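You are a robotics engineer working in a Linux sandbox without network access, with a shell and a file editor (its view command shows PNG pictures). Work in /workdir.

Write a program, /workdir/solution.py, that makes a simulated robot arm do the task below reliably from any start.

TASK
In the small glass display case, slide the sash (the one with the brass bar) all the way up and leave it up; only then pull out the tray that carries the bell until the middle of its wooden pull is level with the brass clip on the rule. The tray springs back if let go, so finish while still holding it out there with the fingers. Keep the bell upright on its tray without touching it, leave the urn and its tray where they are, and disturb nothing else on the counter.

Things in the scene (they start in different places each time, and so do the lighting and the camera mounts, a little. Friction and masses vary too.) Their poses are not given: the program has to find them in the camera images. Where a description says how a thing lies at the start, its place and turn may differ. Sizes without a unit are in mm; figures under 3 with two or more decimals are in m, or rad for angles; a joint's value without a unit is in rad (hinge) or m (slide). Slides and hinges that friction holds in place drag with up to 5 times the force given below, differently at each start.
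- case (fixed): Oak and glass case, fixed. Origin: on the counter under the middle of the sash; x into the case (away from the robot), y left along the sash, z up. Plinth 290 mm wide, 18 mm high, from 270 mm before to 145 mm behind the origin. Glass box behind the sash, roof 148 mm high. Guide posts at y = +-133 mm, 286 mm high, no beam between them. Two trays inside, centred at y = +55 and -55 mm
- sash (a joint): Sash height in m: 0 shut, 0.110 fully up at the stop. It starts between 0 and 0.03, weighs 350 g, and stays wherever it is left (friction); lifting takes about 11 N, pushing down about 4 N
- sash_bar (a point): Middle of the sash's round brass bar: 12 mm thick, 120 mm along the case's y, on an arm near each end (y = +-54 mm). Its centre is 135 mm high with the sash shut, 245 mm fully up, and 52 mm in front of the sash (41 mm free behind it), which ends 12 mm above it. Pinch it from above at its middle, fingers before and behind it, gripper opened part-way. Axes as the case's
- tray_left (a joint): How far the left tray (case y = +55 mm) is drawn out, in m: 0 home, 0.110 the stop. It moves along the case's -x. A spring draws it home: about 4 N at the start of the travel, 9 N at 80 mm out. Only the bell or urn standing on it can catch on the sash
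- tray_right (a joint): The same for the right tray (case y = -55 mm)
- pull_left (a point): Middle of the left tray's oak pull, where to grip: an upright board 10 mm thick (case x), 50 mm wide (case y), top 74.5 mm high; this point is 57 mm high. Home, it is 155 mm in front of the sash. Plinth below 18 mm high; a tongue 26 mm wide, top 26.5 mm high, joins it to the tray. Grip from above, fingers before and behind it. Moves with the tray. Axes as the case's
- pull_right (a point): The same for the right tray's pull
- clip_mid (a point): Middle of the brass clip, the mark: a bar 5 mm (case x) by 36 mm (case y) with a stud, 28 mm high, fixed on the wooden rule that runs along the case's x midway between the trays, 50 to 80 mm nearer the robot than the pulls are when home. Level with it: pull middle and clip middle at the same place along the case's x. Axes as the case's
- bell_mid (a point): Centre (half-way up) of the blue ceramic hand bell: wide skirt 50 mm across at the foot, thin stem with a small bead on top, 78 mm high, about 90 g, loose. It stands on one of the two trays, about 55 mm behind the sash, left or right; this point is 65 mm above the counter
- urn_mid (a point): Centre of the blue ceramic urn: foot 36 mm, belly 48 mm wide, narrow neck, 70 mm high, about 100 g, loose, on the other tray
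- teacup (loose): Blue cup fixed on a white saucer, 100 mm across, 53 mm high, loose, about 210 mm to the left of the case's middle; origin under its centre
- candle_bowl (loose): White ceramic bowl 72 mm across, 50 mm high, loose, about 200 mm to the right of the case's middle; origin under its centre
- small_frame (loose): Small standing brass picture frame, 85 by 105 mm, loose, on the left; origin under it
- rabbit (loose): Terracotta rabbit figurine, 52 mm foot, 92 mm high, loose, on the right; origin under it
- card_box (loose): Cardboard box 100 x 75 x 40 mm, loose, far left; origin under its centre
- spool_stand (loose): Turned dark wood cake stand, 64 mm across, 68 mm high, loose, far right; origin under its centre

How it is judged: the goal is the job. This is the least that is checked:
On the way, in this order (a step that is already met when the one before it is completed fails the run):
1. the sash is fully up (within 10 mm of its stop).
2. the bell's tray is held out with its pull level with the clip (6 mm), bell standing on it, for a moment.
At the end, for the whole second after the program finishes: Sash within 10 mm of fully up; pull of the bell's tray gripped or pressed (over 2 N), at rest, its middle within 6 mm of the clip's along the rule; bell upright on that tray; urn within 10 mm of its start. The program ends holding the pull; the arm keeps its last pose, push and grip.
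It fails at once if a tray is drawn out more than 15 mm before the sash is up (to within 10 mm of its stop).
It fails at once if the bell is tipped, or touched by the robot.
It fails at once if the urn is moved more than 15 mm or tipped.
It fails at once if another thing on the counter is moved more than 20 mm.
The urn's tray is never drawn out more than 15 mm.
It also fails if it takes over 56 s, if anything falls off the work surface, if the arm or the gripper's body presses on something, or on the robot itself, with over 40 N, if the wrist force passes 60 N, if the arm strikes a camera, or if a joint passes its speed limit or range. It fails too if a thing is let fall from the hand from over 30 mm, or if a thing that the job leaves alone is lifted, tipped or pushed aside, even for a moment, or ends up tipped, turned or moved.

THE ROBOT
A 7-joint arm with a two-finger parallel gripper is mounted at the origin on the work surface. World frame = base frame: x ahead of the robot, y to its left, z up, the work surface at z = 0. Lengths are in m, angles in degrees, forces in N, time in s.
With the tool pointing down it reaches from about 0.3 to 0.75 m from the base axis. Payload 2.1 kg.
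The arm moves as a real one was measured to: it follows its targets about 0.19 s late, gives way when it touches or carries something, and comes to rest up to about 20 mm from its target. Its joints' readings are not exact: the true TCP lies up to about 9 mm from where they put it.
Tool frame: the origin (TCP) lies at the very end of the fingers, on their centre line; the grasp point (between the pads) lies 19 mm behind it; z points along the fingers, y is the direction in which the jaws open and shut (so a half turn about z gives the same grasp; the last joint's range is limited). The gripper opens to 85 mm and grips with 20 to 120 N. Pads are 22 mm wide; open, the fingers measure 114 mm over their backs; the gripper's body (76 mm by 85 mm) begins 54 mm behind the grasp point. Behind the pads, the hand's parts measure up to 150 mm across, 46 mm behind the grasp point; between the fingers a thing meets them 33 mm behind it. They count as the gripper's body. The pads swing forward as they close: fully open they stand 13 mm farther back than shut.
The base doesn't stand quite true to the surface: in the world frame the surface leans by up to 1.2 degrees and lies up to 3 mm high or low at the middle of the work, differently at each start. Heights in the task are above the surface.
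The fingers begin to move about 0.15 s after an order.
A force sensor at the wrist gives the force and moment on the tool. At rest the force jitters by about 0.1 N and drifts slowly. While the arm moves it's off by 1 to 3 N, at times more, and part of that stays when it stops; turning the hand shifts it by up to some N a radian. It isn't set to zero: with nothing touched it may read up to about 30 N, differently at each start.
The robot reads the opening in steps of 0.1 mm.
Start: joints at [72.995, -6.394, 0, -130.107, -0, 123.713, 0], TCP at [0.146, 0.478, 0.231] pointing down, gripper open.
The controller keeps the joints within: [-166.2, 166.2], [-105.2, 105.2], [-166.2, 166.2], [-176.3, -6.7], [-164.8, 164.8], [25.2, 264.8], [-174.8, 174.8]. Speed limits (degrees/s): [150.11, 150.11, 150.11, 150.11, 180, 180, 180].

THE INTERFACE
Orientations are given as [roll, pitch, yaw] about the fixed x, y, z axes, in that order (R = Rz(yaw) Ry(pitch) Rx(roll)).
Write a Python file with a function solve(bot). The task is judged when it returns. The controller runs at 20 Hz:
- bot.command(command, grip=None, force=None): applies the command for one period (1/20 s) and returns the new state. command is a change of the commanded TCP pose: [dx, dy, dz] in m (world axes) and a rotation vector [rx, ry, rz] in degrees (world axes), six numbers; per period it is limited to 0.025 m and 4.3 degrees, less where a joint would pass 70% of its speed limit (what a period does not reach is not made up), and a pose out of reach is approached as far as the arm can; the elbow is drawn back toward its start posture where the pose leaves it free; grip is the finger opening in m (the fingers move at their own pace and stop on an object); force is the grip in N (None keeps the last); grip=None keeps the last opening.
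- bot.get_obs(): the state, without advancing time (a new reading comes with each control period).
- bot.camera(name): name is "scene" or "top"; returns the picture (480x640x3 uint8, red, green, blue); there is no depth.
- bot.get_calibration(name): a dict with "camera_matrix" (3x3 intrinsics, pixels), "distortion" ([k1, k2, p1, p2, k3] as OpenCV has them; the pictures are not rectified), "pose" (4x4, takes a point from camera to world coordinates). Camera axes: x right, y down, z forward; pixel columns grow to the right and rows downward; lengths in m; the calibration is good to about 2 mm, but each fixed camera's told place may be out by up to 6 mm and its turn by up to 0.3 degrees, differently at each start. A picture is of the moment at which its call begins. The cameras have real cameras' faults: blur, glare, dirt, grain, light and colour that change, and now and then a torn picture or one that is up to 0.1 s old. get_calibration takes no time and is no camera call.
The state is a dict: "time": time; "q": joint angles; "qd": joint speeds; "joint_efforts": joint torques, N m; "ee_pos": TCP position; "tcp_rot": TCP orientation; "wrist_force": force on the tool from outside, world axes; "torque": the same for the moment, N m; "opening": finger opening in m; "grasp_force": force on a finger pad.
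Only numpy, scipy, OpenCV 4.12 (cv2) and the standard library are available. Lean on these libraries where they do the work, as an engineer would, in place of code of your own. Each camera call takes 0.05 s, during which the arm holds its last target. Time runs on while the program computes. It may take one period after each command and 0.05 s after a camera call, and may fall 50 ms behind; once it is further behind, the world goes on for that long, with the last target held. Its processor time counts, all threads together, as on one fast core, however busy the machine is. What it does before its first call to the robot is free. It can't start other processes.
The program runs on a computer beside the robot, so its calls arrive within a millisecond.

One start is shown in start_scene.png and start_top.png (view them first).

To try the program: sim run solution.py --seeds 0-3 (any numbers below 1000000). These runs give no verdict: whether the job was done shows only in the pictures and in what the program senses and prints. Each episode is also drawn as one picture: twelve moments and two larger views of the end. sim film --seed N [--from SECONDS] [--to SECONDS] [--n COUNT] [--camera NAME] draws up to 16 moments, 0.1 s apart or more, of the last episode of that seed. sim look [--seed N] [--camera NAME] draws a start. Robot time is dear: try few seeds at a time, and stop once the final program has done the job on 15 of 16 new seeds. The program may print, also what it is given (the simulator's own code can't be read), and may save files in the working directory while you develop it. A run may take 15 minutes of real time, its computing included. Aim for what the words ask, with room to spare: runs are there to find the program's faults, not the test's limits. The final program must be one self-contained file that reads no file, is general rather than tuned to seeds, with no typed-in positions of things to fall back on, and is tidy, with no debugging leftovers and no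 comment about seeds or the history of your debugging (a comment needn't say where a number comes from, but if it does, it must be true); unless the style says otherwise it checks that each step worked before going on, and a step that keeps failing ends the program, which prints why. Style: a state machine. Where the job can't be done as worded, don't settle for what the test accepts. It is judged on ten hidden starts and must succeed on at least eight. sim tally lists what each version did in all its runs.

View /workdir/start_scene.png

View /workdir/start_top.png

```bash
cd /workdir; ls -la; sim --help; nproc; python3 -V; python3 -c "import matplotlib"
```

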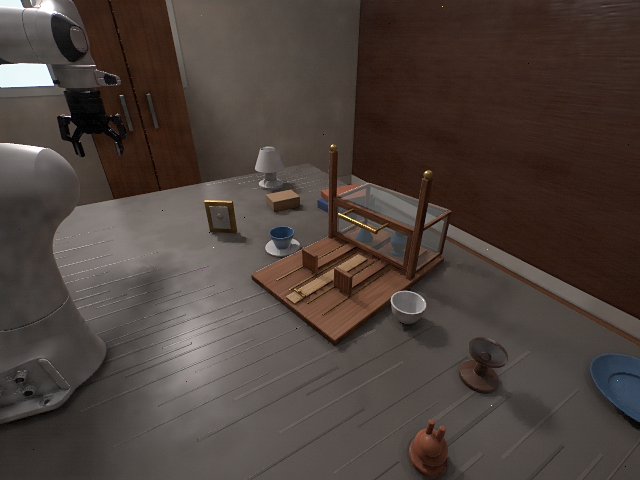

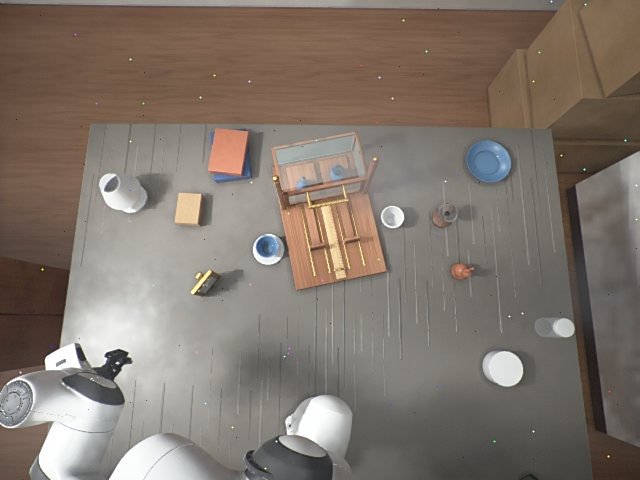

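```text
total 780
drwxr-xr-x  3 agent agent   4096 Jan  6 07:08 .
drwxr-xr-x 23 root  root    4096 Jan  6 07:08 ..
drwxr-xr-x  2 agent agent   4096 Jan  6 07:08 pics
-rw-r--r--  1 agent agent 415185 Jan  1  1970 start_scene.png
-rw-r--r--  1 agent agent 366831 Jan  1  1970 start_top.png
usage: sim [-h] {run,look,film,tally} ...

positional arguments:
  {run,look,film,tally}

options:
  -h, --help            show this help message and exit
4
Python 3.13.15
Traceback (most recent call last):
  File "<string>", line 1, in <module>
    import matplotlib
ModuleNotFoundError: No module named 'matplotlib'
```

```bash
cd /workdir; sim run --help; sim look --help; sim film --help; ls pics; mkdir -p data
cat > cap.py <<'E'
import numpy as np, pickle, os, time
def solve(bot):
    d={'obs':bot.get_obs()}
    for c in ('scene','top'):
        d['cal_'+c]=bot.get_calibration(c)
        d[c]=[bot.camera(c) for _ in range(8)]
    n=len([f for f in os.listdir('data') if f.startswith('cap')])
    name='data/cap_%d_%d.pkl'%(time.time()*1000,os.getpid())
    pickle.dump(d,open(name,'wb'))
    print(name,d['obs'],d['cal_scene'],d['cal_top'])
E
time sim run cap.py --seeds 0-3
```

```text
usage: sim run [-h] [--seeds SEEDS] [--film] program

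positional arguments:
  program

options:
  -h, --help     show this help message and exit
  --seeds SEEDS
  --film
usage: sim look [-h] [--seed SEED] [--camera CAMERA]

options:
  -h, --help       show this help message and exit
  --seed SEED
  --camera CAMERA
usage: sim film [-h] [--seed SEED] [--from START] [--to STOP] [--n N]
                [--camera CAMERA]

options:
  -h, --help       show this help message and exit
  --seed SEED
  --from START
  --to STOP
  --n N
  --camera CAMERA
seed 0: ran (2.1 s)
  peaks (forces smoothed over 0.04 s; joint_speed as a share of its limit): {'wrist_N': 0.03, 'joint_speed': 0.0}
  printed:
    data/cap_1799219320032_865.pkl {'time': 0.0, 'q': array([ 7.29938345e+01, -6.05645799e+00,  1.90544741e-03, -1.30074134e+02,
           -5.30319972e-04,  1.23715229e+02,  1.89005699e-03]), 'qd': array([-0.11699165, -0.01777214, -0.09332904,  0.01502728,  0.05689069,
            0.18109689,  0.02116285]), 'joint_efforts': array([ -0.10272388, -27.97903451,  -0.22033914,  23.23520366,
             0.65850798,   2.51282562,  -0.05936552]), 'ee_pos': array([0.14612293, 0.47781209, 0.22863313]), 'tcp_rot': array([179.99934941,   0.30244638,  72.99413251]), 'wrist_force': array([  3.37147448,   6.41883091, -10.74764105]), 'torque': array([ 0.15970851, -0.21025011, -0.07863385]), 'grasp_force': 0.0, 'opening': 0.08537600000000001} {'camera_matrix': array([[328.8,   0. , 319.5],
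           [  0. , 328.8, 239.5],
           [  0. ,   0. ,   1. ]]), 'distortion': array([-0.0076,  0.0103,  0.    ,  0.    ,  0.    ]), 'pose': array([[ 0.86733681, -0.26297626,  0.42257584,  0.18721685],
           [-0.49764256, -0.44305716,  0.7456891 , -0.59510452],
           [-0.00887328, -0.85705533, -0.51514796,  0.52145262],
           [ 0.        ,  0.        ,  0.        ,  1.        ]])} {'camera_matrix': array([[393.54,   0.  , 316.42],
           [  0.  , 393.06, 242.01],
           [  0.  ,   0.  ,   1.  ]]), 'distortion': array([-0.05248,  0.06424,  0.00052,  0.00041, -0.0226 ]), 'pose': array([[-0.02559604, -0.97805382,  0.2067742 ,  0.30036752],
           [-0.99958399,  0.02779057,  0.00771512, -0.01881348],
           [-0.01329218, -0.20649071, -0.97835827,  1.23564677],
           [ 0.        ,  0.        ,  0.        ,  1.        ]])}
seed 1: ran (2.1 s)
  peaks (forces smoothed over 0.04 s; joint_speed as a share of its limit): {'wrist_N': 0.03, 'joint_speed': 0.0}
  printed:
    data/cap_1799219320336_867.pkl {'time': 0.0, 'q': array([ 7.29950446e+01, -6.05264887e+00,  2.20513641e-04, -1.30075104e+02,
           -2.81594410e-04,  1.23718903e+02, -5.13424393e-04]), 'qd': array([-0.10030607, -0.00866308,  0.11612447,  0.07507133,  0.06800669,
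            0.08602593,  0.06467133]), 'joint_efforts': array([ -0.43698121, -27.55242066,  -0.58639748,  23.38860566,
             0.66705857,   2.55012699,  -0.05998554]), 'ee_pos': array([0.14612686, 0.4778149 , 0.22859783]), 'tcp_rot': array([179.99974607,   0.30355148,  72.99593354]), 'wrist_force': array([ 0.93897791, -6.16285296, -2.7726008 ]), 'torque': array([-0.06549161,  0.00715016, -0.06581114]), 'grasp_force': 0.0, 'opening': 0.08537600000000001} {'camera_matrix': array([[328.8,   0. , 319.5],
           [  0. , 328.8, 239.5],
           [  0. ,   0. ,   1. ]]), 'distortion': array([-0.0076,  0.0103,  0.    ,  0.    ,  0.    ]), 'pose': array([[ 0.88419391, -0.23278637,  0.40498349,  0.19836186],
           [-0.46703031, -0.42355649,  0.77619752, -0.61239834],
           [-0.00915481, -0.87544869, -0.48322436,  0.49455421],
           [ 0.        ,  0.        ,  0.        ,  1.        ]])} {'camera_matrix': array([[393.54,   0.  , 316.42],
           [  0.  , 393.06, 242.01],
           [  0.  ,   0.  ,   1.  ]]), 'distortion': array([-0.05248,  0.06424,  0.00052,  0.00041, -0.0226 ]), 'pose': array([[-0.0406011 , -0.97941422,  0.19773553,  0.30236624],
           [-0.99915382,  0.04109894, -0.00158725,  0.00657385],
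           [-0.00657214, -0.19763266, -0.98025412,  1.2585672 ],
           [ 0.        ,  0.        ,  0.        ,  1.        ]])}
seed 2: ran (2.1 s)
  peaks (forces smoothed over 0.04 s; joint_speed as a share of its limit): {'wrist_N': 0.03, 'joint_speed': 0.0}
  printed:
    data/cap_1799219320016_869.pkl {'time': 0.0, 'q': array([ 7.29966538e+01, -6.05595533e+00,  9.95894537e-04, -1.30074322e+02,
           -1.47554767e-03,  1.23719298e+02,  3.09566354e-04]), 'qd': array([ 0.07186425,  0.02920353,  0.06380163, -0.12177441,  0.04064191,
            0.02120959,  0.01939836]), 'joint_efforts': array([-2.16282849e-02, -2.80732786e+01, -1.36820900e-01,  2.32003474e+01,
            6.59319193e-01,  2.50505077e+00, -6.54598440e-02]), 'ee_pos': array([0.14611486, 0.47783299, 0.22863341]), 'tcp_rot': array([179.99867028,   0.29906875,  72.99815311]), 'wrist_force': array([-0.25262307, -2.31258841, -9.23493663]), 'torque': array([ 0.07449386,  0.13719489, -0.03861225]), 'grasp_force': 0.0, 'opening': 0.08537600000000001} {'camera_matrix': array([[328.8,   0. , 319.5],
           [  0. , 328.8, 239.5],
           [  0. ,   0. ,   1. ]]), 'distortion': array([-0.0076,  0.0103,  0.    ,  0.    ,  0.    ]), 'pose': array([[ 0.85731007, -0.28677215,  0.42752916,  0.20395679],
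           [-0.51377925, -0.42433961,  0.7456318 , -0.58872846],
           [-0.03240887, -0.85889326, -0.5111282 ,  0.50021924],
           [ 0.        ,  0.        ,  0.        ,  1.        ]])} {'camera_matrix': array([[393.54,   0.  , 316.42],
           [  0.  , 393.06, 242.01],
           [  0.  ,   0.  ,   1.  ]]), 'distortion': array([-0.05248,  0.06424,  0.00052,  0.00041, -0.0226 ]), 'pose': array([[-0.10751343, -0.97110451,  0.21306548,  0.28837675],
           [-0.99413634,  0.10750178, -0.01167502,  0.00417313],
           [-0.01156725, -0.21307136, -0.97696816,  1.26035037],
           [ 0.        ,  0.        ,  0.        ,  1.        ]])}
seed 3: ran (2.1 s)
  peaks (forces smoothed over 0.04 s; joint_speed as a share of its limit): {'wrist_N': 0.04, 'joint_speed': 0.0}
  printed:
    data/cap_1799219319951_871.pkl {'time': 0.0, 'q': array([ 7.29954946e+01, -6.05572262e+00, -3.00484080e-03, -1.30074510e+02,
            1.44783468e-03,  1.23717691e+02,  6.79335379e-04]), 'qd': array([ 0.01437277,  0.08883059, -0.02100464, -0.06656264,  0.0009413 ,
           -0.0815098 , -0.00429986]), 'joint_efforts': array([  0.47198805, -27.9921983 ,   0.40044161,  23.22127579,
             0.66631519,   2.51373974,  -0.0595171 ]), 'ee_pos': array([0.14614513, 0.47781358, 0.22862748]), 'tcp_rot': array([-179.99848651,    0.30109655,   72.9910251 ]), 'wrist_force': array([3.04297773, 0.02261263, 0.35224181]), 'torque': array([-0.00108928, -0.04598632, -0.02984573]), 'grasp_force': 0.0, 'opening': 0.08537600000000001} {'camera_matrix': array([[328.8,   0. , 319.5],
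           [  0. , 328.8, 239.5],
           [  0. ,   0. ,   1. ]]), 'distortion': array([-0.0076,  0.0103,  0.    ,  0.    ,  0.    ]), 'pose': array([[ 0.87438556, -0.23688311,  0.42348115,  0.19552437],
           [-0.48509874, -0.44718184,  0.7514703 , -0.60145942],
           [ 0.01136245, -0.86250495, -0.50592104,  0.49996068],
           [ 0.        ,  0.        ,  0.        ,  1.        ]])} {'camera_matrix': array([[393.54,   0.  , 316.42],
           [  0.  , 393.06, 242.01],
           [  0.  ,   0.  ,   1.  ]]), 'distortion': array([-0.05248,  0.06424,  0.00052,  0.00041, -0.0226 ]), 'pose': array([[ 0.02321946, -0.97949224,  0.20013945,  0.28194504],
           [-0.99966601, -0.02047599,  0.01576713, -0.00156418],
           [-0.01134573, -0.20043871, -0.97964054,  1.25330913],
           [ 0.        ,  0.        ,  0.        ,  1.        ]])}
4 run

real	0m12.437s
user	0m0.027s
sys	0m0.004s
```

```bash
cd /workdir; sed -i 's/print(name.*/print(name)/' cap.py; sim run cap.py --seeds 4-11 | grep -E "seed|data"; ls data pics
cat > ren.py <<'E'
import glob,os
fs=sorted(glob.glob('data/cap_*'),key=lambda f:int(f.split('_')[-1][:-4]))
for i,f in enumerate(fs): print(i,f); os.rename(f,'data/s%d.pkl'%i)
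E
python3 ren.py
```

```text
seed 4: ran (2.1 s)
    data/cap_1799219337704_4125.pkl
seed 5: ran (2.1 s)
    data/cap_1799219337027_4123.pkl
seed 6: ran (2.1 s)
    data/cap_1799219337128_4132.pkl
seed 7: ran (2.1 s)
    data/cap_1799219337909_4129.pkl
seed 8: ran (2.1 s)
    data/cap_1799219347980_7359.pkl
seed 9: ran (2.1 s)
    data/cap_1799219348422_7362.pkl
seed 10: ran (2.1 s)
    data/cap_1799219349822_7365.pkl
seed 11: ran (2.1 s)
    data/cap_1799219349684_7368.pkl
data:
cap_1799219319951_871.pkl
cap_1799219320016_869.pkl
cap_1799219320032_865.pkl
cap_1799219320336_867.pkl
cap_1799219337027_4123.pkl
cap_1799219337128_4132.pkl
cap_1799219337704_4125.pkl
cap_1799219337909_4129.pkl
cap_1799219347980_7359.pkl
cap_1799219348422_7362.pkl
cap_1799219349684_7368.pkl
cap_1799219349822_7365.pkl

pics:
0 data/cap_1799219320032_865.pkl
1 data/cap_1799219320336_867.pkl
2 data/cap_1799219320016_869.pkl
3 data/cap_1799219319951_871.pkl
4 data/cap_1799219337027_4123.pkl
5 data/cap_1799219337704_4125.pkl
6 data/cap_1799219337909_4129.pkl
7 data/cap_1799219337128_4132.pkl
8 data/cap_1799219347980_7359.pkl
9 data/cap_1799219348422_7362.pkl
10 data/cap_1799219349822_7365.pkl
11 data/cap_1799219349684_7368.pkl
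```

```bash
cd /workdir/data; sw(){ mv $1 t; mv $2 $1; mv t $2; }; sw s4.pkl s5.pkl; sw s6.pkl s7.pkl; cd ..
cat > v1.py <<'E'
import pickle,numpy as np,cv2
for c,(x0,y0,w,h) in dict(top=(230,100,200,220),scene=(220,120,280,240)).items():
    T=[]
    for s in range(12):
        d=pickle.load(open(f'data/s{s}.pkl','rb'))
        im=np.median(d[c],0).astype(np.uint8)[y0:y0+h,x0:x0+w,::-1]
        T.append(cv2.resize(im,None,fx=2,fy=2,interpolation=cv2.INTER_CUBIC))
    cv2.imwrite(f'pics/all_{c}.png',np.vstack([np.hstack(T[i:i+4]) for i in (0,4,8)]))
E
python3 v1.py
```

View /workdir/pics/all_top.png

View /workdir/pics/all_scene.png

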